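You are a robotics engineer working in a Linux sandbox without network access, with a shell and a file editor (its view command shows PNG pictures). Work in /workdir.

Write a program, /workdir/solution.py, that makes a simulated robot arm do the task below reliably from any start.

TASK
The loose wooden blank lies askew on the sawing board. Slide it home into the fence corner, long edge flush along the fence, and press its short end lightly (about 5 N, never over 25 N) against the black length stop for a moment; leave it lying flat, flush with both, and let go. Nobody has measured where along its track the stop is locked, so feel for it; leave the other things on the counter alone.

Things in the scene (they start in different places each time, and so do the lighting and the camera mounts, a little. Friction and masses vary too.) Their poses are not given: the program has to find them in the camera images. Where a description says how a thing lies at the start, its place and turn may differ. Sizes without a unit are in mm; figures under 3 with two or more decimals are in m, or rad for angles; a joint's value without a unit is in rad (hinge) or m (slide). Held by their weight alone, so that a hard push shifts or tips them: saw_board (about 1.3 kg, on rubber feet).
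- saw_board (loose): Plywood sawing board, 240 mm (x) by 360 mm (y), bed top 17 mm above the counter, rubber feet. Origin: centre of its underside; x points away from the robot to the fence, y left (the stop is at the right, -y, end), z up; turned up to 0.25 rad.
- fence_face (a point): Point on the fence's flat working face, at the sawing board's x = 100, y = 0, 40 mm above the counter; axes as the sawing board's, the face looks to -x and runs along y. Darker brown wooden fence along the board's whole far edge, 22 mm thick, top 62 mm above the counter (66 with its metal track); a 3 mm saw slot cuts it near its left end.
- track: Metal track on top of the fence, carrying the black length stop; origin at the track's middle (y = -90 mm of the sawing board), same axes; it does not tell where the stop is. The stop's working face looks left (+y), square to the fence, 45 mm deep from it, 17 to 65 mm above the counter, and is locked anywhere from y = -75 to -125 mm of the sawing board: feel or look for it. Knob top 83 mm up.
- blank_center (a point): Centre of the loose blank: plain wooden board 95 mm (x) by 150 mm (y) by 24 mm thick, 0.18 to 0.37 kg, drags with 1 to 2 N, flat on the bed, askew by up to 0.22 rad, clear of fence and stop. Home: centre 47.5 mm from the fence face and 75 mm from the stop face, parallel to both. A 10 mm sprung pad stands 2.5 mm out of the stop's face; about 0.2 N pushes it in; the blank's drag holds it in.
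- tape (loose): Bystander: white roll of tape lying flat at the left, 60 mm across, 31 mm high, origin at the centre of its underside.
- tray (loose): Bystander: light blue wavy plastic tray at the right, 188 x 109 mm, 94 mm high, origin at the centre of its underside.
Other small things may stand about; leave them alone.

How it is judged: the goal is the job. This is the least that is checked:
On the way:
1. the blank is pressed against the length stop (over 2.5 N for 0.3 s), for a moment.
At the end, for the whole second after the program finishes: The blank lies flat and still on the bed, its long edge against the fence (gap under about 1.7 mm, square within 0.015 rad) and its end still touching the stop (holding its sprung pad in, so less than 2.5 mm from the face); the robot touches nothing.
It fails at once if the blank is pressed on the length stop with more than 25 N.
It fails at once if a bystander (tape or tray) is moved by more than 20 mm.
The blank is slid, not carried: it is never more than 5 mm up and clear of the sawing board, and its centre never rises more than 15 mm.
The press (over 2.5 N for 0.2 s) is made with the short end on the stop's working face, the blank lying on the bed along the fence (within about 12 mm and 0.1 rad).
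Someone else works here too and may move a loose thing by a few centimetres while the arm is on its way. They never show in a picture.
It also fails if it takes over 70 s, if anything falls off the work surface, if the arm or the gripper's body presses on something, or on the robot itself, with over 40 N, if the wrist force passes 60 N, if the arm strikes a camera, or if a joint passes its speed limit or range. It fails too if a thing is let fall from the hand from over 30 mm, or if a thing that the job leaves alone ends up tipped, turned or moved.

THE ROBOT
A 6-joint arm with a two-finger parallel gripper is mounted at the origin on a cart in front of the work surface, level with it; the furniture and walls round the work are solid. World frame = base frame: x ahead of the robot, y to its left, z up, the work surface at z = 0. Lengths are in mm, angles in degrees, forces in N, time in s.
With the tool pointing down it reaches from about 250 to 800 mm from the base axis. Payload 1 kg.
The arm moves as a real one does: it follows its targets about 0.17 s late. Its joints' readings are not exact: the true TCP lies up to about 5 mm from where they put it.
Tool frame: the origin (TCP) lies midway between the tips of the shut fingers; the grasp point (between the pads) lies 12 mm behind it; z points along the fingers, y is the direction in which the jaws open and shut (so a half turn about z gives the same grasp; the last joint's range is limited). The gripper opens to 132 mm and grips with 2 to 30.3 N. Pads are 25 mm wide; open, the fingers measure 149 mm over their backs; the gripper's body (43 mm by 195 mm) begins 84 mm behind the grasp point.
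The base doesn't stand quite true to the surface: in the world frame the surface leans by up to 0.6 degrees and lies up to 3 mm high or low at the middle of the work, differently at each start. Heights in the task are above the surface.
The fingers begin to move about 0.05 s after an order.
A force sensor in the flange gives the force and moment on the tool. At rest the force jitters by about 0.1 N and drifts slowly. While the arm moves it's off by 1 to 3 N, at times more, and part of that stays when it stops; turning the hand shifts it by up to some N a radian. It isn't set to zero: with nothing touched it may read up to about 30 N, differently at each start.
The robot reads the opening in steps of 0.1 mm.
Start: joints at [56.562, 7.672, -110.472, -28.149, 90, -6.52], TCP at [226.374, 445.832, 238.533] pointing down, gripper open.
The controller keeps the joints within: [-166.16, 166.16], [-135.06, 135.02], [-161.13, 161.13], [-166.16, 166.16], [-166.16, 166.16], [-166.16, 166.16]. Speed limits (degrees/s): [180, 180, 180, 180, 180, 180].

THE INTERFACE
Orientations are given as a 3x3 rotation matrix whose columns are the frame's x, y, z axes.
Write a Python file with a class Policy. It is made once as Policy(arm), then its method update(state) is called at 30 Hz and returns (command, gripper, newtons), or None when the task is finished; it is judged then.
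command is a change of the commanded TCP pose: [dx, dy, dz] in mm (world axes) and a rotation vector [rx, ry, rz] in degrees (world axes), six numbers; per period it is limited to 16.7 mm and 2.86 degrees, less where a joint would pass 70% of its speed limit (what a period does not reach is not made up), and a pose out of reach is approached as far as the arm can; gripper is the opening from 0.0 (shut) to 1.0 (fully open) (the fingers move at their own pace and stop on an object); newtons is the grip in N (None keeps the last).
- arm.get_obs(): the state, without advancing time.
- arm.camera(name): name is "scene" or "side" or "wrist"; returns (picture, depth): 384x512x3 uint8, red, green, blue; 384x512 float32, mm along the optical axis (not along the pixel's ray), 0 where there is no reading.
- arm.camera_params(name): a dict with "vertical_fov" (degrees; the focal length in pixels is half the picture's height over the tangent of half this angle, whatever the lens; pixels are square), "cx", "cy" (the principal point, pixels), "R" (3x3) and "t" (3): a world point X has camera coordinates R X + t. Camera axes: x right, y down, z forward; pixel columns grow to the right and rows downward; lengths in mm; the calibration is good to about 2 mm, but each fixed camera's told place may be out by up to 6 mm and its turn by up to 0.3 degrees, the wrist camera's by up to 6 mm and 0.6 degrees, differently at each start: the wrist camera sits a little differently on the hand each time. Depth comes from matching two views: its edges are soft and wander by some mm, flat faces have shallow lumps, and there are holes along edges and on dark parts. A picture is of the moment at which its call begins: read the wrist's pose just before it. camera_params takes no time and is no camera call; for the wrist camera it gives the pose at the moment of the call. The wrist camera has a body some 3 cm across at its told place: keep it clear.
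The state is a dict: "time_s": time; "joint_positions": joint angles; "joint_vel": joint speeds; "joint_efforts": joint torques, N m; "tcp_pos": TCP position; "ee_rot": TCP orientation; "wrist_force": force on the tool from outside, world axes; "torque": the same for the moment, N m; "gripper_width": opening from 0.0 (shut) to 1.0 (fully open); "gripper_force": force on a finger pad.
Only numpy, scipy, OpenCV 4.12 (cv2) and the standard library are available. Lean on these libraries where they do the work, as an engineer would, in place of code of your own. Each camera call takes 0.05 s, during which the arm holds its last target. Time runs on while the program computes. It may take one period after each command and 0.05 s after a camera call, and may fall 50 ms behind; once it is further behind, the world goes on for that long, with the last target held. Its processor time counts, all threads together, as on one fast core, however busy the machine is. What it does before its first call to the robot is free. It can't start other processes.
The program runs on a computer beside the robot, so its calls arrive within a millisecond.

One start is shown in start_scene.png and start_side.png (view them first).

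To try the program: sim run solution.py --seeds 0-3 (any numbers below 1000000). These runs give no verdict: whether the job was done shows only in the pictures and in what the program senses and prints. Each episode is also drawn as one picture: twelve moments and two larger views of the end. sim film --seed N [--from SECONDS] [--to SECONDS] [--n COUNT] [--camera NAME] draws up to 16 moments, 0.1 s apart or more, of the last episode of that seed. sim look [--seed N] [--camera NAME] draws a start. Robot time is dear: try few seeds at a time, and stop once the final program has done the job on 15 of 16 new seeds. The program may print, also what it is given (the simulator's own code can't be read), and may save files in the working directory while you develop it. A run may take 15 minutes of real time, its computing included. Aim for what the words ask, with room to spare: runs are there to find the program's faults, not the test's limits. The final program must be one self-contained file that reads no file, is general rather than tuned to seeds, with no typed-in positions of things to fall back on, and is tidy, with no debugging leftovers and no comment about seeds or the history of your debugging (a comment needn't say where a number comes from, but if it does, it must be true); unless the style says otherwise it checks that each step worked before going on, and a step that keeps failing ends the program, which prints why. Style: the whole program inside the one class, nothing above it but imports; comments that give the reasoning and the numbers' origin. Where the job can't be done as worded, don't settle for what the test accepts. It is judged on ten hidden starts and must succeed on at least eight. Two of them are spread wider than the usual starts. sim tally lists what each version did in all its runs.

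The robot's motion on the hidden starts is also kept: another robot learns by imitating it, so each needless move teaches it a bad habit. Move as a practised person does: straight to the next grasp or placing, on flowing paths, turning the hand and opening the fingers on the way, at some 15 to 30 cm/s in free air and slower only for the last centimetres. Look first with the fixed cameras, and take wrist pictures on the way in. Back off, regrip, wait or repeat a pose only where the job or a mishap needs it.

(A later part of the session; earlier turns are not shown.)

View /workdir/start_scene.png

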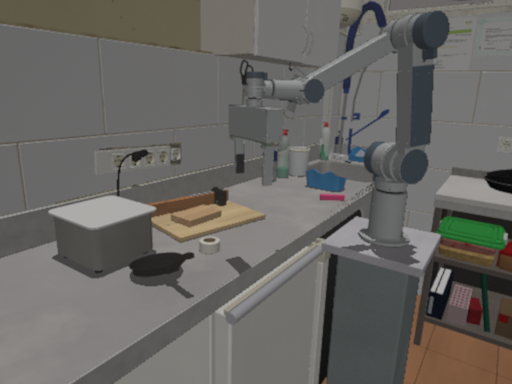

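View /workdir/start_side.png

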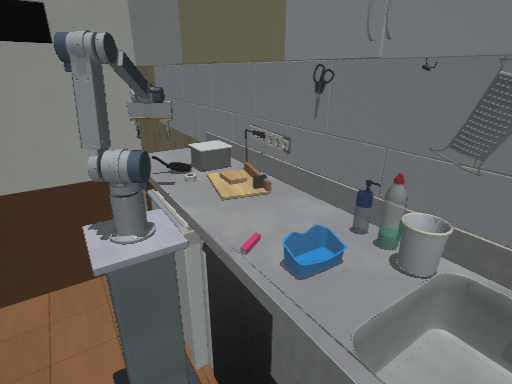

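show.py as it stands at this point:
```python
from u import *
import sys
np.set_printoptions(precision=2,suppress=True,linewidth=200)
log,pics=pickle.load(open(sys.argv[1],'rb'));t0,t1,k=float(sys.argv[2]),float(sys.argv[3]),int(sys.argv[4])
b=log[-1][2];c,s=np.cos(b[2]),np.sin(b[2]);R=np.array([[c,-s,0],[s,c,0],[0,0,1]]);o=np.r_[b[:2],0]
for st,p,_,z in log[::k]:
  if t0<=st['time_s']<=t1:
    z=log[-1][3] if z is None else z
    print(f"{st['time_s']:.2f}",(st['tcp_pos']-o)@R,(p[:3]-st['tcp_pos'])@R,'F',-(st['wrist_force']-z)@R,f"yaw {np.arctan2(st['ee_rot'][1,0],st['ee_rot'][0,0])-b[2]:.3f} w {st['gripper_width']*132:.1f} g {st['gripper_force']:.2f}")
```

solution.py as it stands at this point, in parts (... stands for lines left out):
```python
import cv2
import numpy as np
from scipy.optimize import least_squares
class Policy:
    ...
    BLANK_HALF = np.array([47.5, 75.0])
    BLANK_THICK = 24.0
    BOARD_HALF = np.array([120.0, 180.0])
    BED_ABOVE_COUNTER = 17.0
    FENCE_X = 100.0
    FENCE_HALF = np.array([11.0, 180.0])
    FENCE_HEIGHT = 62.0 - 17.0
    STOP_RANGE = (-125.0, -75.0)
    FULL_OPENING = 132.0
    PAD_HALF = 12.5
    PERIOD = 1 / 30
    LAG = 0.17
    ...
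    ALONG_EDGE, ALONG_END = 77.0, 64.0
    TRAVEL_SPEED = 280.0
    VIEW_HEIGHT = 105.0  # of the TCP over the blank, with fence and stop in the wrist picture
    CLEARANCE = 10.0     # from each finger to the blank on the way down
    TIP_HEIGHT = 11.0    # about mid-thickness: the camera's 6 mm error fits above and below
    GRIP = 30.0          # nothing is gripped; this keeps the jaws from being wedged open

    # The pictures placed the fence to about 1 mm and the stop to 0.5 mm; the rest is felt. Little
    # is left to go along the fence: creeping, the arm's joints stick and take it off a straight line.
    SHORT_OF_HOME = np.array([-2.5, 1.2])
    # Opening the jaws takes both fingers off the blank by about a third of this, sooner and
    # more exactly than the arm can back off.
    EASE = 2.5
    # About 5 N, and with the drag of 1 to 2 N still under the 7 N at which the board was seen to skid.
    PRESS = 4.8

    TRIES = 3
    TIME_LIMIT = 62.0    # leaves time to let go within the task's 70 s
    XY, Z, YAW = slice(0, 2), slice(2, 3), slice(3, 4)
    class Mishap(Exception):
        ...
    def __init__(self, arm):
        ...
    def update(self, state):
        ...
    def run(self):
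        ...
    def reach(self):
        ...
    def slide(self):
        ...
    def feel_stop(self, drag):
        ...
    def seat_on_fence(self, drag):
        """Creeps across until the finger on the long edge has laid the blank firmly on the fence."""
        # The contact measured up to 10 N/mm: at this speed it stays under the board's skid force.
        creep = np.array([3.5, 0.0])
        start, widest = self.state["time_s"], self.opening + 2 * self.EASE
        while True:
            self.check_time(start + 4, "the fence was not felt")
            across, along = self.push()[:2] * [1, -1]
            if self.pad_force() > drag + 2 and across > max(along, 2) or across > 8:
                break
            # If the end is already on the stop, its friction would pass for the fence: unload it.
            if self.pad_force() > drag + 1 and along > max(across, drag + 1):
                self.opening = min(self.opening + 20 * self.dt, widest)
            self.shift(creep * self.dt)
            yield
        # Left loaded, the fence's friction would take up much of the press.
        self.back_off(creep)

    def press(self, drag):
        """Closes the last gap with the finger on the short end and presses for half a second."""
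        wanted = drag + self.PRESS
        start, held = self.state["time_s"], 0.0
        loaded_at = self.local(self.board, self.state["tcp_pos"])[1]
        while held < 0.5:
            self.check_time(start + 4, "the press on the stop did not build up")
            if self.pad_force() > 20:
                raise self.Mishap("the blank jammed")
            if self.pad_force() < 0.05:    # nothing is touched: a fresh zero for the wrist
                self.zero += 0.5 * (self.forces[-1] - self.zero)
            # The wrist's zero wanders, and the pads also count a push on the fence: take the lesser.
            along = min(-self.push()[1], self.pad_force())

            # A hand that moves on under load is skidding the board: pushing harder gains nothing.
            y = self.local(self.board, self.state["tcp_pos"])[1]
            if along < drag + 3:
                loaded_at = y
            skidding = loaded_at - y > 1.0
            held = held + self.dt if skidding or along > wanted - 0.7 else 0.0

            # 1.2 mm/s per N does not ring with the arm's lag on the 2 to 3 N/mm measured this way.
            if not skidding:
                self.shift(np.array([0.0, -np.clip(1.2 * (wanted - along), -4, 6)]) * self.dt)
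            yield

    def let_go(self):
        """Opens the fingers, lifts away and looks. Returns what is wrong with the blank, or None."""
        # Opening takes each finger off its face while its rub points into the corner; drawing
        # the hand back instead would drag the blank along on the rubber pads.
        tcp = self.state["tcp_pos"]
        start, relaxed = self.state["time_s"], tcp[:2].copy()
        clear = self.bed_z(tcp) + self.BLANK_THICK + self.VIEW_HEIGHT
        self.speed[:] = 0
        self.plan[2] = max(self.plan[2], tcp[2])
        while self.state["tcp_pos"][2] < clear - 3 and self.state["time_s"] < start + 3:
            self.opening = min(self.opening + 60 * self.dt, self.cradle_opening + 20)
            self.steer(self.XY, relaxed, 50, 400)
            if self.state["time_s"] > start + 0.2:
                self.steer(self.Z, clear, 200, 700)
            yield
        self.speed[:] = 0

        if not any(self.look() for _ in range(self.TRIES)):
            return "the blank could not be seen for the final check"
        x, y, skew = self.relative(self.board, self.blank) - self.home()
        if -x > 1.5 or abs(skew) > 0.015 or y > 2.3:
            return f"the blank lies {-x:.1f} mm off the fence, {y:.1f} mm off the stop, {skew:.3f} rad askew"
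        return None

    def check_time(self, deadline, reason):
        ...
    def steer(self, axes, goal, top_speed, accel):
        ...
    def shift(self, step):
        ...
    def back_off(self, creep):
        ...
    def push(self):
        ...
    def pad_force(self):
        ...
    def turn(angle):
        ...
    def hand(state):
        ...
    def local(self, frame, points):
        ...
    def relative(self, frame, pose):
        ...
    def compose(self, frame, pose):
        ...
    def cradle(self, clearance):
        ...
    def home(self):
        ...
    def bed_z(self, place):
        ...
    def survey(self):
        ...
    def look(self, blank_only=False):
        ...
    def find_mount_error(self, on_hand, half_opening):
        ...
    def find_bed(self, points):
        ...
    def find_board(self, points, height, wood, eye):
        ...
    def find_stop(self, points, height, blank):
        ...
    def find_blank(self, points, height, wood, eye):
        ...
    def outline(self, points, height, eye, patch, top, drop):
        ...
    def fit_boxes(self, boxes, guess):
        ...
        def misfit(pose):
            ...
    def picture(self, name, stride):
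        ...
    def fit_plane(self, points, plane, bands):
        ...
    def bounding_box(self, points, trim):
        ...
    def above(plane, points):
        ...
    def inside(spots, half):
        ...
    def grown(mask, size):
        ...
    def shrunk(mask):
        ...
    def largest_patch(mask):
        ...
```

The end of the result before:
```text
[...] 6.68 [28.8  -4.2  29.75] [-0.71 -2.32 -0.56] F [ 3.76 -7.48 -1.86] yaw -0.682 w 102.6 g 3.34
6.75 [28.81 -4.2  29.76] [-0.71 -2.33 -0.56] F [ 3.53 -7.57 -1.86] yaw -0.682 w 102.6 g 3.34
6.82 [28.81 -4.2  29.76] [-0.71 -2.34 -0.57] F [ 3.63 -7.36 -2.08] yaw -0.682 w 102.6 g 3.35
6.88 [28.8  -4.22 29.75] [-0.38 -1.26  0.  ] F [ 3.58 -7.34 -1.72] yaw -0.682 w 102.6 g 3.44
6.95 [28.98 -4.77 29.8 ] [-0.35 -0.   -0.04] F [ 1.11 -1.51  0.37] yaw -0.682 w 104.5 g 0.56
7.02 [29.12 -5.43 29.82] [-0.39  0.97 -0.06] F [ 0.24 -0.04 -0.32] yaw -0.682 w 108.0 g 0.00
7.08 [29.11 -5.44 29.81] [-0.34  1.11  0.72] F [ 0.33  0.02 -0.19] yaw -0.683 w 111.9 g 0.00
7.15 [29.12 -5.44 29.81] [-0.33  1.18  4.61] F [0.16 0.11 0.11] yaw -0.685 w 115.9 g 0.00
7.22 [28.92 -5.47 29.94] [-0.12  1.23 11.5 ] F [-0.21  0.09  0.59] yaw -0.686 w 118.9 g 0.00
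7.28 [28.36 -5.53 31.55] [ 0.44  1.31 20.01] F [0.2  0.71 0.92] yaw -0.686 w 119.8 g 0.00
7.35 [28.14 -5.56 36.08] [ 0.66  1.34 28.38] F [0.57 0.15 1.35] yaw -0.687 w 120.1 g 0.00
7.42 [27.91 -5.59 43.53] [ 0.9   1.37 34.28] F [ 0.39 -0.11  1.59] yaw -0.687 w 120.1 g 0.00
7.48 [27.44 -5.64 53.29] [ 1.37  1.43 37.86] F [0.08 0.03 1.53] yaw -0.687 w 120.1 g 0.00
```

```bash
cd /workdir; python3 - <<'E'
s=open('solution.py').read()
def rep(a,b):
    global s
    assert s.count(a)==1,(a,s.count(a)); s=s.replace(a,b)
rep("[-2.5, 1.2]","[-2.5, 0.8]")
rep("EASE = 2.5","EASE = 7.0")
rep("self.opening + 2 * self.EASE","self.opening + self.EASE / 2")
rep("if along < drag + 3:","if along < drag + 2:")
rep("loaded_at - y > 1.0","loaded_at - y > 0.7")
rep("-4, 6)]","-4, 7)]")
rep("self.cradle_opening + 20","self.cradle_opening + 24")
open('solution.py','w').write(s)
E
cat solution.py tail.py > dev.py; sim run dev.py --seeds 0-3 | grep -v ' z[0-9]* True';  python3 show.py data/r529_31.pkl 5.8 8 2; echo; python3 show.py data/r460_-70.pkl 5.6 7.8 2; echo;  python3 show.py data/r584_81.pkl 5.6 7.9 2; echo; python3 show.py data/r442_134.pkl 5.1 7.5 2
```

```text
seed 0: ran (9.98 s)
  peaks (forces smoothed over 0.04 s; joint_speed as a share of its limit): {'wrist_N': 6.48, 'joint_speed': 0.39}
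  printed:
    Done: the blank was pressed on the stop and lies home.
    [('reach', 0.0), ('slide', 3.4), ('seat_on_fence', 4.73), ('press', 5.8), ('let_go', 7.37), (None, 8.63)] mount [-3.748  2.444  0.   ] end [ 0.237  0.521 -0.002]
    /workdir/data/r460_-70.pkl
seed 1: ran (10.27 s)
  peaks (forces smoothed over 0.04 s; joint_speed as a share of its limit): {'wrist_N': 5.36, 'joint_speed': 0.38}
  printed:
    Done: the blank was pressed on the stop and lies home.
    [('reach', 0.0), ('slide', 3.13), ('seat_on_fence', 4.82), ('press', 5.82), ('let_go', 7.65), (None, 8.92)] mount [-2.8   -3.505  0.   ] end [ 0.557  0.503 -0.004]
    /workdir/data/r584_81.pkl
seed 2: ran (10.25 s)
  peaks (forces smoothed over 0.04 s; joint_speed as a share of its limit): {'wrist_N': 6.11, 'joint_speed': 0.42}
  printed:
    Done: the blank was pressed on the stop and lies home.
    [('reach', 0.0), ('slide', 3.33), ('seat_on_fence', 4.63), ('press', 6.07), ('let_go', 7.63), (None, 8.9)] mount [-5.116  1.335  0.   ] end [-0.175  0.046  0.002]
    /workdir/data/r529_31.pkl
seed 3: ran (9.53 s)
  peaks (forces smoothed over 0.04 s; joint_speed as a share of its limit): {'wrist_N': 7.34, 'joint_speed': 0.39}
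  printed:
    Done: the blank was pressed on the stop and lies home.
    [('reach', 0.0), ('slide', 2.7), ('seat_on_fence', 4.32), ('press', 5.35), ('let_go', 6.92), (None, 8.18)] mount [-0.279  0.685  0.   ] end [0.216 0.077 0.001]
    /workdir/data/r442_134.pkl
seed 0 drawn, picture: /workdir/pics/film_27_0.png
seed 1 drawn, picture: /workdir/pics/film_27_1.png
seed 2 drawn, picture: /workdir/pics/film_27_2.png
seed 3 drawn, picture: /workdir/pics/film_27_3.png
4 run
5.83 [27.67 25.04 30.52] [ 0.49 -0.57 -0.91] F [ 1.19 -0.05 -0.53] yaw -0.684 w 100.1 g 0.44
5.90 [27.88 25.05 30.51] [ 0.51 -0.58 -0.9 ] F [ 1.71 -0.27 -0.47] yaw -0.684 w 100.1 g 0.59
5.97 [28.02 25.07 30.46] [ 0.61 -0.61 -0.85] F [ 2.2  -0.45 -0.81] yaw -0.684 w 100.1 g 0.81
6.03 [28.13 25.1  30.4 ] [ 0.73 -0.63 -0.79] F [ 3.07 -0.72 -1.41] yaw -0.684 w 100.1 g 1.25
6.10 [28.2  25.11 30.33] [ 0.07 -1.06 -0.72] F [ 4.12 -0.65 -2.19] yaw -0.684 w 100.1 g 1.83
6.17 [28.64 24.97 30.51] [-0.37 -1.36 -0.91] F [ 0.07 -0.14 -0.22] yaw -0.683 w 104.0 g 0.00
6.23 [28.95 24.71 30.66] [-0.69 -1.56 -1.06] F [-0.06  0.07  0.01] yaw -0.683 w 106.3 g 0.00
6.30 [29.06 24.35 30.66] [-0.79 -1.67 -1.06] F [-0.23  0.11  0.18] yaw -0.684 w 106.9 g 0.00
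6.37 [29.18 23.97 30.66] [-0.91 -1.75 -1.06] F [ 0.12 -0.07  0.06] yaw -0.684 w 107.1 g 0.00
6.43 [29.3  23.58 30.66] [-1.04 -1.82 -1.06] F [ 0.02 -0.05 -0.02] yaw -0.684 w 107.2 g 0.00
6.50 [29.46 23.18 30.69] [-1.19 -1.89 -1.08] F [0.23 0.22 0.24] yaw -0.684 w 107.2 g 0.00
6.57 [29.78 22.81 30.84] [-1.52 -1.99 -1.23] F [ 0.17 -0.1   0.07] yaw -0.684 w 107.2 g 0.00
6.63 [29.98 22.41 30.9 ] [-1.71 -2.05 -1.29] F [ 0.11 -0.13 -0.11] yaw -0.684 w 107.2 g 0.00
6.70 [29.85 22.02 30.76] [-1.58 -2.07 -1.15] F [-0.91 -1.37 -0.68] yaw -0.683 w 107.2 g 0.58
6.77 [29.58 21.68 30.54] [-1.31 -2.09 -0.93] F [-1.55 -1.92 -0.8 ] yaw -0.683 w 107.2 g 0.65
6.83 [29.1  21.22 30.15] [-0.83 -1.99 -0.54] F [-1.26 -1.64 -1.61] yaw -0.683 w 107.2 g 0.67
6.90 [28.76 20.84 29.86] [-0.49 -1.93 -0.26] F [-1.67 -2.78 -1.75] yaw -0.683 w 107.2 g 1.06
6.97 [28.75 20.74 29.84] [-0.48 -2.07 -0.24] F [-1.84 -3.73 -1.99] yaw -0.683 w 107.2 g 1.55
7.03 [28.72 20.66 29.83] [-0.45 -2.15 -0.22] F [-1.92 -4.69 -2.11] yaw -0.682 w 107.2 g 2.02
7.10 [28.52 20.58 29.9 ] [-0.25 -2.15 -0.29] F [-1.56 -5.45 -1.15] yaw -0.682 w 107.2 g 2.54
7.17 [28.24 20.55 29.94] [ 0.03 -2.13 -0.33] F [-1.69 -6.32 -0.91] yaw -0.682 w 107.2 g 2.87
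7.23 [28.1  20.53 29.94] [ 0.17 -2.11 -0.34] F [-1.24 -6.26 -1.04] yaw -0.681 w 107.2 g 2.96
7.30 [28.08 20.53 29.95] [ 0.19 -2.09 -0.34] F [-1.21 -6.53 -0.94] yaw -0.681 w 107.2 g 2.98
7.37 [28.08 20.52 29.94] [ 0.19 -2.07 -0.34] F [-1.07 -6.6  -1.  ] yaw -0.681 w 107.2 g 2.99
7.43 [28.08 20.52 29.94] [ 0.19 -2.06 -0.34] F [-1.2  -6.53 -0.99] yaw -0.681 w 107.2 g 2.98
7.50 [28.08 20.52 29.94] [ 0.19 -2.04 -0.34] F [-1.13 -6.5  -1.04] yaw -0.681 w 107.2 g 2.98
7.57 [28.08 20.52 29.95] [ 0.19 -2.03 -0.34] F [-1.08 -6.65 -1.01] yaw -0.681 w 107.2 g 2.98
7.63 [28.08 20.52 29.94] [ 0.15 -1.58  0.  ] F [-1.16 -6.55 -0.79] yaw -0.681 w 107.2 g 2.98
7.70 [28.03 20.42 29.9 ] [ 0.11 -0.6   0.04] F [ 0.66 -4.08 -1.83] yaw -0.681 w 107.8 g 1.71
7.77 [27.87 19.66 29.66] [0.24 0.55 0.28] F [ 0.64 -0.97 -0.38] yaw -0.682 w 110.7 g 0.18
7.83 [27.86 19.24 29.62] [0.23 1.14 0.32] F [-0.06 -0.52  0.14] yaw -0.683 w 114.4 g 0.00
7.90 [27.99 19.27 29.93] [0.09 1.19 2.36] F [ 0.3  -0.39  0.22] yaw -0.684 w 118.4 g 0.00
7.97 [27.94 19.26 30.22] [0.14 1.24 7.52] F [-0.4  -0.29 -0.02] yaw -0.685 w 122.1 g 0.00

5.63 [27.68 35.08 34.66] [ 0.57 -0.55 -0.86] F [ 2.38  0.32 -0.75] yaw -0.700 w 100.1 g 0.75
5.70 [27.88 35.06 34.64] [ 0.61 -0.54 -0.84] F [ 2.83  0.35 -1.  ] yaw -0.700 w 100.1 g 1.02
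5.77 [27.96 35.06 34.56] [ 0.77 -0.54 -0.76] F [ 3.55  0.32 -1.96] yaw -0.700 w 100.1 g 1.46
5.83 [28.03 35.06 34.51] [ 0.1  -1.   -0.71] F [ 4.82  0.   -2.93] yaw -0.700 w 100.1 g 2.05
5.90 [28.36 35.04 34.58] [-0.23 -1.45 -0.78] F [0.26 0.29 0.11] yaw -0.699 w 104.0 g 0.00
5.97 [28.6  34.81 34.68] [-0.47 -1.68 -0.88] F [ 0.03  0.25 -0.03] yaw -0.699 w 106.3 g 0.00
6.03 [28.66 34.45 34.68] [-0.52 -1.79 -0.88] F [ 0.13 -0.09  0.14] yaw -0.699 w 106.9 g 0.00
6.10 [28.73 34.03 34.68] [-0.59 -1.84 -0.88] F [ 0.11 -0.24  0.17] yaw -0.699 w 107.1 g 0.00
6.17 [28.81 33.59 34.68] [-0.67 -1.87 -0.88] F [ 0.   -0.06 -0.08] yaw -0.700 w 107.2 g 0.00
6.23 [28.88 33.14 34.68] [-0.74 -1.88 -0.88] F [-0.05  0.2   0.04] yaw -0.700 w 107.2 g 0.00
6.30 [28.96 32.69 34.68] [-0.82 -1.9  -0.88] F [ 0.05 -0.11 -0.01] yaw -0.700 w 107.2 g 0.00
6.37 [29.07 32.28 34.71] [-0.92 -1.94 -0.91] F [ 0.2  -0.92  0.06] yaw -0.699 w 107.2 g 0.41
6.43 [29.13 31.96 34.72] [-0.99 -2.03 -0.92] F [ 0.77 -1.09  0.09] yaw -0.699 w 107.2 g 0.50
6.50 [29.24 31.59 34.76] [-1.1  -2.06 -0.96] F [ 0.85 -1.12 -0.09] yaw -0.699 w 107.2 g 0.50
6.57 [29.15 31.14 34.7 ] [-1.01 -2.02 -0.9 ] F [ 0.44 -0.74 -0.05] yaw -0.699 w 107.2 g 0.49
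6.63 [29.07 30.7  34.64] [-0.92 -1.96 -0.84] F [-0.   -2.27 -0.76] yaw -0.699 w 107.2 g 0.99
6.70 [28.99 30.53 34.59] [-0.84 -2.03 -0.79] F [-0.26 -3.83 -1.22] yaw -0.699 w 107.2 g 1.62
6.77 [28.89 30.44 34.53] [-0.74 -2.12 -0.73] F [-0.13 -4.36 -1.5 ] yaw -0.698 w 107.2 g 2.03
6.83 [28.82 30.36 34.49] [-0.68 -2.13 -0.69] F [-0.11 -5.49 -1.84] yaw -0.698 w 107.2 g 2.52
6.90 [28.79 30.3  34.47] [-0.64 -2.1  -0.67] F [-0.33 -6.14 -2.39] yaw -0.698 w 107.2 g 2.89
6.97 [28.79 30.27 34.47] [-0.64 -2.07 -0.67] F [-0.31 -6.46 -2.04] yaw -0.698 w 107.2 g 3.03
7.03 [28.79 30.26 34.47] [-0.64 -2.04 -0.67] F [-0.64 -6.47 -1.91] yaw -0.697 w 107.2 g 3.09
7.10 [28.79 30.25 34.47] [-0.64 -2.02 -0.67] F [-0.41 -6.88 -1.96] yaw -0.697 w 107.2 g 3.10
7.17 [28.79 30.25 34.47] [-0.64 -2.   -0.67] F [-0.47 -6.77 -2.02] yaw -0.697 w 107.2 g 3.10
7.23 [28.79 30.25 34.46] [-0.64 -1.98 -0.66] F [-0.47 -6.79 -2.01] yaw -0.697 w 107.2 g 3.10
7.30 [28.79 30.25 34.47] [-0.64 -1.97 -0.67] F [-0.46 -6.81 -1.95] yaw -0.697 w 107.2 g 3.09
7.37 [28.79 30.25 34.47] [-0.5  -1.54  0.  ] F [-0.33 -6.85 -1.87] yaw -0.697 w 107.2 g 3.09
7.43 [28.71 30.14 34.42] [-0.15 -0.58  0.04] F [ 1.72 -3.9  -3.17] yaw -0.697 w 107.8 g 1.79
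7.50 [28.47 29.4  34.21] [0.22 0.55 0.25] F [ 0.27 -1.12 -0.96] yaw -0.698 w 110.7 g 0.28
7.57 [28.44 29.03 34.17] [0.31 1.08 0.3 ] F [-0.36 -0.96 -0.68] yaw -0.699 w 114.4 g 0.00
7.63 [28.09 29.02 33.92] [0.68 1.17 2.88] F [-0.34 -0.98 -0.2 ] yaw -0.700 w 118.4 g 0.00
7.70 [27.92 29.01 34.14] [0.86 1.21 8.11] F [-0.45 -1.02  0.  ] yaw -0.701 w 122.1 g 0.00
7.77 [27.67 29.   35.3 ] [ 1.12  1.24 15.52] F [-0.54 -0.95  0.3 ] yaw -0.702 w 123.6 g 0.00

5.62 [27.78 11.82 31.36] [ 0.31 -0.37 -0.89] F [ 1.45 -0.55 -1.43] yaw -0.699 w 100.1 g 0.71
5.68 [28.02 11.79 31.36] [ 0.3  -0.33 -0.89] F [ 1.48 -0.53 -1.36] yaw -0.699 w 100.1 g 0.72
5.75 [28.13 11.73 31.29] [ 0.42 -0.27 -0.82] F [ 2.51 -0.84 -2.28] yaw -0.699 w 100.1 g 1.22
5.82 [28.22 11.7  31.24] [-0.15 -0.46 -0.77] F [ 4.   -0.87 -3.21] yaw -0.699 w 100.1 g 1.85
5.88 [28.36 11.69 31.19] [-0.28 -0.87 -0.72] F [ 0.75  0.04 -0.02] yaw -0.699 w 101.1 g 0.16
5.95 [28.59 11.63 31.22] [-0.51 -1.28 -0.75] F [ 0.22 -0.14  0.08] yaw -0.699 w 105.6 g 0.00
6.02 [28.61 11.62 31.21] [-0.52 -1.74 -0.74] F [-0.05 -0.18  0.04] yaw -0.699 w 106.7 g 0.00
6.08 [28.58 11.3  31.21] [-0.5  -1.88 -0.74] F [-0.19  0.14 -0.14] yaw -0.699 w 107.1 g 0.00
6.15 [28.55 10.81 31.21] [-0.47 -1.87 -0.74] F [ 0.05 -0.09  0.12] yaw -0.699 w 107.1 g 0.00
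6.22 [28.52 10.3  31.21] [-0.43 -1.82 -0.74] F [ 0.09 -0.14 -0.05] yaw -0.699 w 107.2 g 0.00
6.28 [28.49  9.8  31.21] [-0.4  -1.78 -0.74] F [ 0.12 -0.04  0.3 ] yaw -0.699 w 107.2 g 0.00
6.35 [28.46  9.31 31.21] [-0.36 -1.76 -0.74] F [0.1  0.11 0.13] yaw -0.699 w 107.2 g 0.00
6.42 [28.43  8.92 31.21] [-0.33 -1.83 -0.74] F [-0.29 -0.88 -0.27] yaw -0.698 w 107.2 g 0.40
6.48 [28.41  8.59 31.21] [-0.31 -1.91 -0.74] F [-0.82 -0.62  0.12] yaw -0.698 w 107.2 g 0.39
6.55 [28.38  8.19 31.21] [-0.28 -1.94 -0.74] F [-1.22 -0.95 -0.14] yaw -0.698 w 107.2 g 0.41
6.62 [28.35  7.73 31.21] [-0.25 -1.9  -0.74] F [-1.25 -0.76  0.01] yaw -0.698 w 107.2 g 0.42
6.68 [28.32  7.44 31.2 ] [-0.21 -1.96 -0.73] F [-1.15 -2.47 -0.21] yaw -0.698 w 107.2 g 1.30
6.75 [28.31  7.38 31.19] [-0.2  -2.16 -0.72] F [-1.31 -3.03 -0.28] yaw -0.697 w 107.2 g 1.52
6.82 [28.3   7.3  31.17] [-0.2  -2.28 -0.7 ] F [-1.32 -3.91 -0.02] yaw -0.697 w 107.2 g 1.93
6.88 [28.3   7.22 31.17] [-0.19 -2.33 -0.7 ] F [-1.38 -5.01 -0.03] yaw -0.697 w 107.2 g 2.38
6.95 [28.29  7.15 31.16] [-0.18 -2.31 -0.69] F [-1.45 -5.8   0.04] yaw -0.697 w 107.2 g 2.81
7.02 [28.28  6.96 31.16] [-0.17 -2.2  -0.69] F [-1.89 -4.82 -0.13] yaw -0.697 w 107.2 g 2.51
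7.08 [28.27  6.75 31.17] [-0.16 -2.11 -0.69] F [-1.74 -4.6  -0.09] yaw -0.697 w 107.2 g 2.51
7.15 [28.26  6.58 31.16] [-0.15 -1.99 -0.69] F [-1.68 -4.67  0.01] yaw -0.697 w 107.2 g 2.49
7.22 [28.3   6.39 31.2 ] [-0.19 -1.8  -0.73] F [-1.27 -4.55  0.6 ] yaw -0.697 w 107.2 g 2.39
7.28 [28.34  6.16 31.24] [-0.23 -1.57 -0.77] F [-1.05 -4.1   0.86] yaw -0.697 w 107.2 g 2.37
7.35 [28.36  5.92 31.27] [-0.25 -1.33 -0.8 ] F [-0.61 -3.97  0.77] yaw -0.698 w 107.2 g 2.34
7.42 [28.4   5.72 31.31] [-0.29 -1.13 -0.84] F [-0.48 -3.98  0.87] yaw -0.698 w 107.2 g 2.32
7.48 [28.43  5.53 31.34] [-0.32 -0.93 -0.87] F [-0.48 -4.34  0.77] yaw -0.698 w 107.2 g 2.34
7.55 [28.45  5.34 31.38] [-0.34 -0.74 -0.91] F [-0.36 -4.16  0.84] yaw -0.698 w 107.2 g 2.31
7.62 [28.47  5.23 31.4 ] [-0.36 -0.64 -0.93] F [-0.33 -4.49  1.03] yaw -0.699 w 107.2 g 2.31
7.68 [28.49  5.16 31.42] [-0.17 -0.24 -0.01] F [-0.63 -3.97  0.72] yaw -0.699 w 107.2 g 2.31
7.75 [28.42  4.63 31.43] [-0.01  0.45 -0.02] F [ 0.97 -1.09 -0.47] yaw -0.699 w 109.1 g 1.14
7.82 [28.67  3.78 31.7 ] [-0.22  1.36 -0.29] F [-0.99  0.56 -1.  ] yaw -0.700 w 112.5 g 0.00
7.88 [29.23  3.33 32.16] [-0.77  1.84  0.03] F [-1.36  0.87 -0.24] yaw -0.700 w 116.4 g 0.00

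5.15 [27.43 -1.85 29.97] [ 0.51 -0.37 -0.78] F [ 2.39 -0.61 -1.77] yaw -0.683 w 100.1 g 1.22
5.22 [27.69 -1.86 29.99] [ 0.49 -0.35 -0.8 ] F [ 2.56 -0.68 -1.39] yaw -0.683 w 100.1 g 1.19
5.28 [27.82 -1.87 29.94] [ 0.58 -0.34 -0.75] F [ 3.4  -0.82 -2.11] yaw -0.683 w 100.1 g 1.64
5.35 [27.89 -1.87 29.88] [ 0.03 -0.58 -0.69] F [ 4.21 -0.63 -3.19] yaw -0.683 w 100.1 g 2.02
5.42 [28.06 -1.85 29.86] [-0.13 -1.07 -0.67] F [ 1.05 -1.28  0.73] yaw -0.683 w 101.1 g 0.34
5.48 [28.5  -1.97 30.  ] [-0.57 -1.42 -0.81] F [0.1  0.   0.04] yaw -0.683 w 105.6 g 0.00
5.55 [28.61 -2.28 30.01] [-0.67 -1.58 -0.82] F [-0.09  0.11  0.16] yaw -0.683 w 106.7 g 0.00
5.62 [28.71 -2.66 30.02] [-0.77 -1.66 -0.83] F [-0.1   0.04  0.12] yaw -0.683 w 107.1 g 0.00
5.68 [28.8  -3.07 30.01] [-0.86 -1.72 -0.83] F [ 0.11  0.06 -0.12] yaw -0.683 w 107.1 g 0.00
5.75 [28.9  -3.49 30.01] [-0.97 -1.76 -0.83] F [-0.13  0.03 -0.13] yaw -0.683 w 107.2 g 0.00
5.82 [29.01 -3.93 30.02] [-1.07 -1.79 -0.83] F [-0.18  0.04 -0.07] yaw -0.683 w 107.2 g 0.00
5.88 [29.28 -4.34 30.14] [-1.34 -1.84 -0.95] F [ 0.16 -0.19  0.23] yaw -0.683 w 107.2 g 0.00
5.95 [29.42 -4.7  30.17] [-1.48 -1.95 -0.98] F [ 0.67 -0.98  0.49] yaw -0.683 w 107.2 g 0.61
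6.02 [29.37 -5.02 30.13] [-1.42 -2.08 -0.94] F [ 0.36 -1.47  0.25] yaw -0.683 w 107.2 g 0.60
6.08 [29.22 -5.46 30.05] [-1.27 -2.09 -0.86] F [ 0.01 -1.69 -0.26] yaw -0.683 w 107.2 g 0.64
6.15 [29.11 -5.81 29.97] [-1.16 -2.13 -0.79] F [-0.37 -2.93 -1.21] yaw -0.683 w 107.2 g 1.16
6.22 [29.03 -5.93 29.93] [-1.08 -2.29 -0.75] F [-0.49 -3.95 -1.84] yaw -0.682 w 107.2 g 1.80
6.28 [28.96 -6.04 29.9 ] [-1.01 -2.37 -0.71] F [-1.33 -5.13 -2.3 ] yaw -0.682 w 107.2 g 2.41
6.35 [28.89 -6.12 29.86] [-0.94 -2.38 -0.68] F [-1.45 -6.38 -2.42] yaw -0.681 w 107.2 g 2.89
6.42 [28.88 -6.17 29.85] [-0.92 -2.39 -0.66] F [-1.53 -6.66 -2.54] yaw -0.681 w 107.2 g 3.12
6.48 [28.87 -6.2  29.85] [-0.92 -2.39 -0.66] F [-1.39 -6.93 -2.86] yaw -0.681 w 107.2 g 3.25
6.55 [28.86 -6.21 29.84] [-0.91 -2.38 -0.66] F [-1.47 -7.08 -2.68] yaw -0.681 w 107.2 g 3.33
6.62 [28.86 -6.22 29.84] [-0.91 -2.38 -0.65] F [-1.6  -7.29 -3.03] yaw -0.681 w 107.2 g 3.37
6.68 [28.86 -6.23 29.84] [-0.91 -2.37 -0.65] F [-1.38 -7.43 -2.96] yaw -0.680 w 107.2 g 3.40
6.75 [28.86 -6.23 29.84] [-0.91 -2.37 -0.65] F [-1.63 -7.5  -2.93] yaw -0.680 w 107.2 g 3.41
6.82 [28.86 -6.23 29.84] [-0.91 -2.36 -0.66] F [-1.56 -7.27 -3.13] yaw -0.680 w 107.2 g 3.41
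6.88 [28.86 -6.23 29.84] [-0.91 -2.36 -0.65] F [-1.55 -7.32 -2.96] yaw -0.680 w 107.2 g 3.41
6.95 [28.86 -6.23 29.84] [-0.5 -1.3 -0. ] F [-1.45 -7.49 -2.85] yaw -0.680 w 107.2 g 3.41
7.02 [28.6  -6.64 29.64] [ 0.04 -0.17  0.2 ] F [ 1.   -1.71 -3.33] yaw -0.681 w 109.1 g 1.07
7.08 [28.24 -7.5  29.34] [0.52 1.02 0.5 ] F [ 0.1   0.81 -0.99] yaw -0.681 w 112.5 g 0.00
7.15 [27.93 -7.61 29.24] [0.88 1.26 1.38] F [ 0.01  0.67 -0.24] yaw -0.683 w 116.4 g 0.00
7.22 [27.81 -7.62 29.39] [1.03 1.34 5.13] F [-0.12  0.69 -0.22] yaw -0.684 w 120.3 g 0.00
7.28 [27.57 -7.65 29.86] [ 1.28  1.4  11.66] F [ 0.1   1.06 -0.2 ] yaw -0.685 w 123.1 g 0.00
7.35 [27.25 -7.69 31.76] [ 1.61  1.45 19.88] F [0.77 0.62 0.58] yaw -0.686 w 123.9 g 0.00
7.42 [27.   -7.72 36.15] [ 1.86  1.48 28.4 ] F [0.74 0.29 1.09] yaw -0.686 w 124.1 g 0.00
7.48 [26.8  -7.74 43.41] [ 2.06  1.51 34.47] F [0.41 0.52 1.19] yaw -0.686 w 124.1 g 0.00
```

```bash
cd /workdir; python3 - <<'E'
s=open('solution.py').read()
def between(a,b,new):
    global s
    i=s.index(a); j=s.index(b,i); s=s[:i]+new+s[j:]
def rep(a,b):
    global s
    assert s.count(a)==1,(a,s.count(a)); s=s.replace(a,b)
rep("    EASE = 7.0\n","""    EASE = 4.0
    # This much clockwise turn then brings the end finger back and takes the other 1.4 mm further off.
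    EASE_TURN = 0.03
""")
rep("self.opening + self.EASE / 2","self.opening + self.EASE")
rep('''of the press.
        self.back_off(creep)
''','''of the press.
        self.back_off(creep)
        self.plan[3] -= self.EASE_TURN
''')
between("    def press(self, drag):","    def let_go(self):",'''    def press(self, drag):
        """Closes the last gap with the finger on the short end and presses for half a second."""
        wanted = drag + self.PRESS
        # The path leans toward the fence enough never to shorten the arm's reach: shoulder and
        # elbow stick when they reverse, then jump back and would pull the blank off the fence.
        outward = self.plan[:2] @ self.turn(self.board[2])
        path = np.array([np.clip(outward[1] / outward[0], 0.0, 0.8) + 0.05, -1.0])
        start, held, skidding = self.state["time_s"], 0.0, False
        loaded_at = self.local(self.board, self.state["tcp_pos"])[1]
        while held < 0.5:
            self.check_time(start + 4, "the press on the stop did not build up")
            if self.pad_force() > 20:
                raise self.Mishap("the blank jammed")
            if self.pad_force() < 0.05:    # nothing is touched: a fresh zero for the wrist
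                self.zero += 0.5 * (self.forces[-1] - self.zero)
            # The wrist's zero wanders, and the pads also count a push on the fence: take the lesser.
            along = min(-self.push()[1], self.pad_force())

            # A hand that moves on under load is skidding the board: pushing harder gains nothing,
            # so the target, by then about 2 mm ahead of the hand, is drawn in and left there.
            y = self.local(self.board, self.state["tcp_pos"])[1]
            if along < drag + 2:
                loaded_at, skidding = y, False
            elif loaded_at - y > 0.7 and not skidding:
                skidding = True
                self.shift(-path)
            held = held + self.dt if skidding or along > wanted - 0.7 else 0.0

            # 1.2 mm/s per N does not ring with the arm's lag on the 2 to 3 N/mm measured this way.
            if not skidding:
                self.shift(path * np.clip(1.2 * (wanted - along), -4, 5.5) * self.dt)
            yield

''')
open('solution.py','w').write(s)
E
cat solution.py tail.py > dev.py; sim run dev.py --seeds 0-3 | grep -v ' z[0-9]* True';  python3 show.py data/r529_31.pkl 5.9 7.9 2; echo; python3 show.py data/r460_-70.pkl 5.7 7.6 2; echo;  python3 show.py data/r584_81.pkl 5.7 7.8 2; echo; python3 show.py data/r442_134.pkl 5.2 7.2 2
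```

```text
seed 0: ran (9.95 s)
  peaks (forces smoothed over 0.04 s; joint_speed as a share of its limit): {'wrist_N': 5.56, 'joint_speed': 0.39}
  printed:
    Done: the blank was pressed on the stop and lies home.
    [('reach', 0.0), ('slide', 3.4), ('seat_on_fence', 4.73), ('press', 5.8), ('let_go', 7.33), (None, 8.6)] mount [-3.748  2.444  0.   ] end [ 0.508  0.071 -0.002]
    /workdir/data/r460_-70.pkl
seed 1: ran (10.07 s)
  peaks (forces smoothed over 0.04 s; joint_speed as a share of its limit): {'wrist_N': 5.5, 'joint_speed': 0.38}
  printed:
    Done: the blank was pressed on the stop and lies home.
    [('reach', 0.0), ('slide', 3.13), ('seat_on_fence', 4.82), ('press', 5.82), ('let_go', 7.45), (None, 8.72)] mount [-2.8   -3.505  0.   ] end [ 0.399  0.484 -0.01 ]
    /workdir/data/r584_81.pkl
seed 2: ran (10.28 s)
  peaks (forces smoothed over 0.04 s; joint_speed as a share of its limit): {'wrist_N': 5.93, 'joint_speed': 0.42}
  printed:
    Done: the blank was pressed on the stop and lies home.
    [('reach', 0.0), ('slide', 3.33), ('seat_on_fence', 4.63), ('press', 6.07), ('let_go', 7.67), (None, 8.93)] mount [-5.116  1.335  0.   ] end [ 0.738 -0.049 -0.007]
    /workdir/data/r529_31.pkl
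seed 3: ran (9.53 s)
  peaks (forces smoothed over 0.04 s; joint_speed as a share of its limit): {'wrist_N': 6.81, 'joint_speed': 0.39}
  printed:
    Done: the blank was pressed on the stop and lies home.
    [('reach', 0.0), ('slide', 2.7), ('seat_on_fence', 4.32), ('press', 5.35), ('let_go', 6.92), (None, 8.18)] mount [-0.279  0.685  0.   ] end [ 0.434  0.412 -0.002]
    /workdir/data/r442_134.pkl
seed 0 drawn, picture: /workdir/pics/film_31_0.png
seed 1 drawn, picture: /workdir/pics/film_31_1.png
seed 2 drawn, picture: /workdir/pics/film_31_2.png
seed 3 drawn, picture: /workdir/pics/film_31_3.png
4 run
5.90 [27.66 25.46 30.51] [ 0.51 -0.58 -0.9 ] F [ 1.71 -0.27 -0.47] yaw -0.679 w 100.1 g 0.59
5.97 [27.79 25.49 30.46] [ 0.61 -0.6  -0.85] F [ 2.2  -0.44 -0.81] yaw -0.680 w 100.1 g 0.81
6.03 [27.9  25.52 30.4 ] [ 0.74 -0.63 -0.79] F [ 3.07 -0.71 -1.41] yaw -0.680 w 100.1 g 1.25
6.10 [27.97 25.53 30.33] [ 0.2  -1.01 -0.72] F [ 4.11 -0.63 -2.19] yaw -0.680 w 100.1 g 1.83
6.17 [28.41 25.41 30.51] [-0.1  -1.27 -0.9 ] F [ 0.07 -0.11 -0.2 ] yaw -0.684 w 102.6 g 0.00
6.23 [28.82 25.18 30.73] [-0.38 -1.39 -1.12] F [-0.14  0.1   0.02] yaw -0.694 w 103.8 g 0.00
6.30 [28.93 24.84 30.73] [-0.36 -1.42 -1.12] F [-0.62  0.29  0.38] yaw -0.701 w 104.0 g 0.03
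6.37 [28.94 24.67 30.7 ] [-0.23 -1.62 -1.09] F [ 1.2  -1.35  0.11] yaw -0.704 w 104.1 g 0.73
6.43 [28.97 24.58 30.69] [-0.13 -1.89 -1.09] F [ 1.38 -1.3   0.04] yaw -0.706 w 104.1 g 0.73
6.50 [29.04 24.31 30.69] [-0.07 -1.98 -1.08] F [ 2.03 -0.97  0.51] yaw -0.707 w 104.1 g 0.73
6.57 [29.17 23.91 30.69] [-0.06 -1.94 -1.08] F [ 1.94 -1.39  0.46] yaw -0.708 w 104.1 g 0.74
6.63 [29.25 23.6  30.67] [-0.02 -1.98 -1.06] F [ 3.05 -2.6   0.28] yaw -0.709 w 104.1 g 1.34
6.70 [29.26 23.56 30.66] [ 0.05 -2.16 -1.05] F [ 3.18 -3.43  0.29] yaw -0.709 w 104.1 g 1.71
6.77 [29.27 23.51 30.65] [ 0.09 -2.26 -1.04] F [ 3.48 -4.48  0.43] yaw -0.709 w 104.1 g 2.12
6.83 [29.29 23.45 30.64] [ 0.1  -2.29 -1.03] F [ 3.9  -4.92  0.1 ] yaw -0.709 w 104.1 g 2.40
6.90 [29.33 23.38 30.65] [ 0.1  -2.3  -1.04] F [ 3.48 -4.68  0.47] yaw -0.708 w 104.1 g 2.24
6.97 [29.4  23.2  30.66] [ 0.06 -2.22 -1.05] F [ 3.06 -4.85  0.57] yaw -0.709 w 104.1 g 2.33
7.03 [29.45 23.06 30.66] [ 0.04 -2.16 -1.06] F [ 3.04 -5.06  0.54] yaw -0.709 w 104.1 g 2.41
7.10 [29.49 22.96 30.66] [ 0.03 -2.13 -1.06] F [ 2.99 -4.95  0.62] yaw -0.709 w 104.1 g 2.45
7.17 [29.52 22.88 30.67] [-0.36 -1.08 -1.06] F [ 2.68 -5.13  0.65] yaw -0.709 w 104.1 g 2.47
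7.23 [29.54 22.81 30.67] [-0.37 -1.02 -1.06] F [ 2.8  -4.84  0.49] yaw -0.709 w 104.1 g 2.42
7.30 [29.54 22.82 30.67] [-0.38 -1.02 -1.07] F [ 2.84 -5.11  0.58] yaw -0.709 w 104.1 g 2.43
7.37 [29.54 22.81 30.67] [-0.38 -1.02 -1.06] F [ 2.98 -5.09  0.47] yaw -0.709 w 104.1 g 2.42
7.43 [29.54 22.82 30.67] [-0.38 -1.02 -1.06] F [ 2.88 -5.03  0.48] yaw -0.709 w 104.1 g 2.42
7.50 [29.54 22.82 30.67] [-0.38 -1.02 -1.06] F [ 2.95 -5.    0.44] yaw -0.709 w 104.1 g 2.42
7.57 [29.54 22.82 30.67] [-0.38 -1.03 -1.07] F [ 2.99 -5.15  0.48] yaw -0.709 w 104.1 g 2.42
7.63 [29.54 22.82 30.67] [-0.38 -1.02 -1.06] F [ 2.92 -5.05  0.68] yaw -0.709 w 104.1 g 2.42
7.70 [29.54 22.82 30.67] [-0.17 -0.46  0.  ] F [ 2.91 -5.32  0.59] yaw -0.709 w 104.1 g 2.42
7.77 [29.68 22.47 30.72] [-0.21  0.14 -0.05] F [ 2.18 -1.1   0.1 ] yaw -0.709 w 106.0 g 0.35
7.83 [29.76 22.21 30.74] [-0.25  0.52 -0.07] F [ 1.11 -0.55  0.22] yaw -0.710 w 109.5 g 0.00
7.90 [29.75 22.2  30.73] [-0.22  0.57  0.72] F [ 1.49 -0.51  0.44] yaw -0.710 w 113.4 g 0.00

5.70 [27.58 35.56 34.64] [ 0.61 -0.54 -0.84] F [ 2.83  0.35 -1.  ] yaw -0.697 w 100.1 g 1.02
5.77 [27.66 35.56 34.56] [ 0.77 -0.53 -0.76] F [ 3.55  0.33 -1.96] yaw -0.697 w 100.1 g 1.46
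5.83 [27.73 35.56 34.51] [ 0.18 -0.9  -0.71] F [ 4.84  0.02 -2.94] yaw -0.697 w 100.1 g 2.06
5.90 [28.06 35.55 34.58] [-0.07 -1.26 -0.78] F [0.29 0.46 0.04] yaw -0.702 w 102.6 g 0.00
5.97 [28.36 35.36 34.71] [-0.29 -1.44 -0.91] F [ 0.02  0.25 -0.12] yaw -0.712 w 103.8 g 0.00
6.03 [28.41 35.07 34.71] [-0.26 -1.52 -0.91] F [ 0.2  -0.14  0.15] yaw -0.719 w 104.0 g 0.02
6.10 [28.4  34.87 34.68] [-0.17 -1.68 -0.88] F [ 1.52 -1.79  0.19] yaw -0.722 w 104.1 g 0.61
6.17 [28.43 34.68 34.67] [-0.11 -1.85 -0.87] F [ 1.7  -1.55  0.08] yaw -0.724 w 104.1 g 0.64
6.23 [28.48 34.36 34.67] [-0.08 -1.91 -0.87] F [ 1.45 -1.1   0.24] yaw -0.725 w 104.1 g 0.65
6.30 [28.54 33.97 34.66] [-0.06 -1.88 -0.86] F [ 1.58 -1.41  0.4 ] yaw -0.726 w 104.1 g 0.65
6.37 [28.6  33.6  34.66] [-0.04 -1.85 -0.86] F [ 1.61 -2.61  0.2 ] yaw -0.727 w 104.1 g 1.17
6.43 [28.6  33.5  34.64] [ 0.01 -1.97 -0.84] F [ 2.24 -3.75 -0.04] yaw -0.727 w 104.1 g 1.75
6.50 [28.6  33.44 34.63] [ 0.03 -2.07 -0.83] F [ 2.62 -4.57 -0.08] yaw -0.727 w 104.1 g 2.12
6.57 [28.62 33.37 34.62] [ 0.04 -2.09 -0.82] F [ 2.84 -5.01  0.18] yaw -0.726 w 104.1 g 2.51
6.63 [28.67 33.2  34.64] [ 0.01 -2.02 -0.84] F [ 2.17 -5.02  0.15] yaw -0.727 w 104.1 g 2.33
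6.70 [28.72 33.02 34.65] [-0.02 -1.94 -0.85] F [ 1.6  -5.45  0.37] yaw -0.727 w 104.1 g 2.43
6.77 [28.75 32.89 34.65] [-0.03 -1.9  -0.85] F [ 1.61 -5.31  0.62] yaw -0.727 w 104.1 g 2.47
6.83 [28.77 32.78 34.65] [-0.26 -0.84 -0.85] F [ 1.78 -5.52  0.64] yaw -0.727 w 104.1 g 2.49
6.90 [28.79 32.71 34.66] [-0.28 -0.76 -0.86] F [ 1.64 -5.26  0.48] yaw -0.727 w 104.1 g 2.43
6.97 [28.79 32.71 34.66] [-0.28 -0.77 -0.86] F [ 1.7  -5.41  0.71] yaw -0.727 w 104.1 g 2.44
7.03 [28.79 32.71 34.66] [-0.28 -0.76 -0.86] F [ 1.42 -5.35  0.7 ] yaw -0.727 w 104.1 g 2.43
7.10 [28.79 32.71 34.66] [-0.28 -0.76 -0.86] F [ 1.6  -5.68  0.68] yaw -0.727 w 104.1 g 2.43
7.17 [28.79 32.71 34.66] [-0.28 -0.77 -0.86] F [ 1.56 -5.56  0.63] yaw -0.727 w 104.1 g 2.43
7.23 [28.79 32.71 34.66] [-0.28 -0.76 -0.86] F [ 1.5  -5.58  0.63] yaw -0.727 w 104.1 g 2.43
7.30 [28.79 32.71 34.66] [-0.28 -0.76 -0.86] F [ 1.51 -5.61  0.69] yaw -0.727 w 104.1 g 2.43
7.37 [28.79 32.71 34.66] [-0.12 -0.34 -0.  ] F [ 1.64 -5.66  0.77] yaw -0.727 w 104.1 g 2.43
7.43 [28.87 32.4  34.71] [-0.14  0.16 -0.05] F [ 0.66 -1.    0.31] yaw -0.727 w 106.0 g 0.35
7.50 [28.9  32.17 34.72] [-0.14  0.48 -0.06] F [-0.34 -0.31  0.27] yaw -0.728 w 109.5 g 0.00
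7.57 [28.89 32.17 34.7 ] [-0.11  0.52  0.73] F [-0.27 -0.5   0.39] yaw -0.728 w 113.4 g 0.00

5.75 [28.18 10.42 31.29] [ 0.42 -0.27 -0.82] F [ 2.5  -0.85 -2.28] yaw -0.700 w 100.1 g 1.22
5.82 [28.27 10.4  31.24] [-0.14 -0.43 -0.77] F [ 4.   -0.87 -3.21] yaw -0.700 w 100.1 g 1.85
5.88 [28.42 10.38 31.2 ] [-0.27 -0.78 -0.73] F [ 0.55  0.09 -0.06] yaw -0.701 w 101.1 g 0.06
5.95 [28.65 10.32 31.23] [-0.48 -1.09 -0.76] F [ 0.28 -0.18  0.16] yaw -0.711 w 103.4 g 0.00
6.02 [28.67 10.33 31.23] [-0.48 -1.47 -0.76] F [-0.13 -0.11  0.11] yaw -0.719 w 103.9 g 0.00
6.08 [28.65 10.16 31.22] [-0.45 -1.67 -0.75] F [-0.29  0.15 -0.15] yaw -0.724 w 104.1 g 0.00
6.15 [28.62  9.84 31.21] [-0.39 -1.71 -0.74] F [ 0.44 -1.19  0.41] yaw -0.726 w 104.1 g 0.45
6.22 [28.59  9.55 31.21] [-0.35 -1.79 -0.74] F [ 0.86 -1.39  0.19] yaw -0.728 w 104.1 g 0.47
6.28 [28.57  9.19 31.21] [-0.31 -1.79 -0.74] F [ 0.98 -1.51  0.75] yaw -0.729 w 104.1 g 0.48
6.35 [28.55  8.77 31.21] [-0.26 -1.75 -0.74] F [ 1.16 -1.32  0.84] yaw -0.729 w 104.1 g 0.48
6.42 [28.52  8.58 31.2 ] [-0.22 -1.84 -0.72] F [ 1.14 -3.29  0.34] yaw -0.730 w 104.1 g 1.42
6.48 [28.52  8.55 31.19] [-0.21 -2.04 -0.72] F [ 0.96 -3.7   0.53] yaw -0.730 w 104.1 g 1.63
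6.55 [28.51  8.5  31.18] [-0.19 -2.16 -0.71] F [ 0.84 -4.64  0.47] yaw -0.730 w 104.1 g 2.04
6.62 [28.51  8.42 31.17] [-0.18 -2.19 -0.7 ] F [ 0.71 -5.25  0.63] yaw -0.730 w 104.1 g 2.41
6.68 [28.51  8.35 31.17] [-0.18 -2.17 -0.7 ] F [ 0.65 -5.99  0.69] yaw -0.729 w 104.2 g 2.77
6.75 [28.5   8.23 31.17] [-0.17 -2.11 -0.7 ] F [ 0.36 -5.32  0.6 ] yaw -0.729 w 104.2 g 2.44
6.82 [28.49  8.05 31.17] [-0.15 -2.01 -0.7 ] F [ 0.2  -5.54  0.78] yaw -0.729 w 104.2 g 2.50
6.88 [28.48  7.93 31.17] [-0.14 -1.96 -0.7 ] F [ 0.05 -5.81  0.69] yaw -0.729 w 104.2 g 2.52
6.95 [28.48  7.84 31.17] [-0.19 -0.91 -0.7 ] F [-0.03 -5.76  0.69] yaw -0.729 w 104.2 g 2.52
7.02 [28.47  7.78 31.17] [-0.18 -0.85 -0.7 ] F [-0.33 -5.39  0.44] yaw -0.729 w 104.2 g 2.46
7.08 [28.48  7.78 31.17] [-0.19 -0.85 -0.7 ] F [-0.2  -5.39  0.33] yaw -0.729 w 104.2 g 2.46
7.15 [28.47  7.78 31.17] [-0.18 -0.86 -0.7 ] F [-0.23 -5.35  0.47] yaw -0.729 w 104.2 g 2.46
7.22 [28.47  7.78 31.17] [-0.19 -0.85 -0.7 ] F [-0.29 -5.65  0.44] yaw -0.729 w 104.2 g 2.46
7.28 [28.51  7.78 31.19] [-0.22 -0.85 -0.72] F [ 0.25 -5.38  0.97] yaw -0.729 w 104.2 g 2.51
7.35 [28.54  7.77 31.21] [-0.25 -0.84 -0.74] F [ 0.51 -5.38  1.1 ] yaw -0.729 w 104.2 g 2.53
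7.42 [28.54  7.77 31.21] [-0.25 -0.85 -0.74] F [ 0.57 -5.48  1.14] yaw -0.729 w 104.2 g 2.53
7.48 [28.54  7.77 31.21] [-0.11 -0.37 -0.  ] F [ 0.45 -5.62  1.01] yaw -0.729 w 104.2 g 2.53
7.55 [28.48  7.28 31.22] [ 0.01  0.33 -0.01] F [ 1.56 -2.25  0.56] yaw -0.730 w 106.0 g 1.12
7.62 [28.69  6.55 31.46] [-0.17  1.15 -0.25] F [-0.33 -0.46  0.92] yaw -0.731 w 109.5 g 0.00
7.68 [29.17  6.23 31.85] [-0.64  1.52  0.14] F [-0.95  0.56  0.22] yaw -0.732 w 113.4 g 0.00
7.75 [29.29  6.21 31.94] [-0.75  1.55  3.94] F [-1.    0.37  0.15] yaw -0.732 w 117.4 g 0.00

5.22 [27.46 -1.33 29.99] [ 0.49 -0.35 -0.8 ] F [ 2.56 -0.68 -1.39] yaw -0.683 w 100.1 g 1.19
5.28 [27.6  -1.34 29.94] [ 0.58 -0.34 -0.75] F [ 3.4  -0.82 -2.11] yaw -0.683 w 100.1 g 1.64
5.35 [27.67 -1.34 29.88] [ 0.09 -0.53 -0.69] F [ 4.21 -0.63 -3.19] yaw -0.683 w 100.1 g 2.02
5.42 [27.84 -1.31 29.86] [ 0.03 -0.92 -0.67] F [ 0.99 -1.23  0.76] yaw -0.683 w 101.1 g 0.29
5.48 [28.3  -1.4  30.01] [-0.33 -1.2  -0.82] F [0.17 0.06 0.01] yaw -0.693 w 103.4 g 0.00
5.55 [28.45 -1.66 30.04] [-0.37 -1.3  -0.85] F [-0.11  0.11  0.19] yaw -0.701 w 103.9 g 0.00
5.62 [28.5  -1.93 30.03] [-0.31 -1.4  -0.84] F [ 0.54 -0.74  0.19] yaw -0.706 w 104.1 g 0.45
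5.68 [28.5  -2.05 30.01] [-0.2  -1.65 -0.82] F [ 1.67 -1.58 -0.4 ] yaw -0.709 w 104.1 g 0.86
5.75 [28.52 -2.22 29.99] [-0.11 -1.85 -0.81] F [ 1.85 -1.92 -0.87] yaw -0.710 w 104.1 g 0.98
5.82 [28.6  -2.54 30.  ] [-0.09 -1.89 -0.81] F [ 1.22 -1.5  -0.65] yaw -0.711 w 104.1 g 0.88
5.88 [28.68 -2.87 29.99] [-0.06 -1.93 -0.81] F [ 2.03 -2.68 -0.  ] yaw -0.711 w 104.1 g 1.28
5.95 [28.69 -2.94 29.97] [ 0.02 -2.15 -0.78] F [ 2.77 -3.53 -0.05] yaw -0.712 w 104.1 g 1.88
6.02 [28.69 -3.   29.95] [ 0.08 -2.3  -0.76] F [ 3.49 -4.9  -0.  ] yaw -0.712 w 104.1 g 2.39
6.08 [28.71 -3.05 29.94] [ 0.1  -2.38 -0.75] F [ 3.87 -5.49  0.07] yaw -0.712 w 104.1 g 2.67
6.15 [28.72 -3.09 29.94] [ 0.11 -2.42 -0.75] F [ 3.97 -6.15 -0.07] yaw -0.712 w 104.1 g 2.86
6.22 [28.8  -3.29 29.96] [ 0.08 -2.36 -0.77] F [ 3.33 -5.51 -0.1 ] yaw -0.712 w 104.1 g 2.69
6.28 [28.85 -3.46 29.96] [ 0.05 -2.3  -0.78] F [ 2.49 -5.58 -0.02] yaw -0.712 w 104.1 g 2.73
6.35 [28.9  -3.59 29.97] [ 0.04 -2.27 -0.78] F [ 2.41 -5.98  0.24] yaw -0.712 w 104.1 g 2.78
6.42 [28.93 -3.7  29.97] [-0.27 -1.2  -0.79] F [ 2.22 -5.87  0.16] yaw -0.712 w 104.1 g 2.81
6.48 [28.96 -3.79 29.98] [-0.3  -1.11 -0.79] F [ 2.22 -5.7  -0.14] yaw -0.712 w 104.1 g 2.75
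6.55 [28.95 -3.79 29.98] [-0.3  -1.12 -0.79] F [ 2.13 -5.7   0.09] yaw -0.712 w 104.1 g 2.75
6.62 [28.96 -3.78 29.98] [-0.3  -1.12 -0.79] F [ 2.08 -5.77 -0.16] yaw -0.712 w 104.1 g 2.75
6.68 [28.95 -3.78 29.98] [-0.3  -1.12 -0.79] F [ 2.25 -5.85 -0.09] yaw -0.712 w 104.1 g 2.75
6.75 [28.96 -3.78 29.98] [-0.3  -1.12 -0.79] F [ 2.05 -5.9  -0.07] yaw -0.712 w 104.1 g 2.75
6.82 [28.96 -3.79 29.98] [-0.3  -1.12 -0.79] F [ 2.13 -5.67 -0.29] yaw -0.712 w 104.1 g 2.75
6.88 [28.96 -3.79 29.98] [-0.3  -1.12 -0.79] F [ 2.11 -5.72 -0.13] yaw -0.712 w 104.1 g 2.75
6.95 [28.96 -3.78 29.98] [-0.13 -0.5  -0.  ] F [ 2.21 -5.88 -0.02] yaw -0.712 w 104.1 g 2.75
7.02 [29.08 -4.14 30.03] [-0.18  0.13 -0.05] F [ 0.86 -0.69 -0.85] yaw -0.713 w 106.0 g 0.60
7.08 [29.15 -4.52 30.04] [-0.22  0.64 -0.06] F [-0.04  0.44 -0.67] yaw -0.714 w 109.5 g 0.00
7.15 [29.15 -4.53 30.04] [-0.2   0.7   0.72] F [-0.15  0.54 -0.39] yaw -0.714 w 113.4 g 0.00
```

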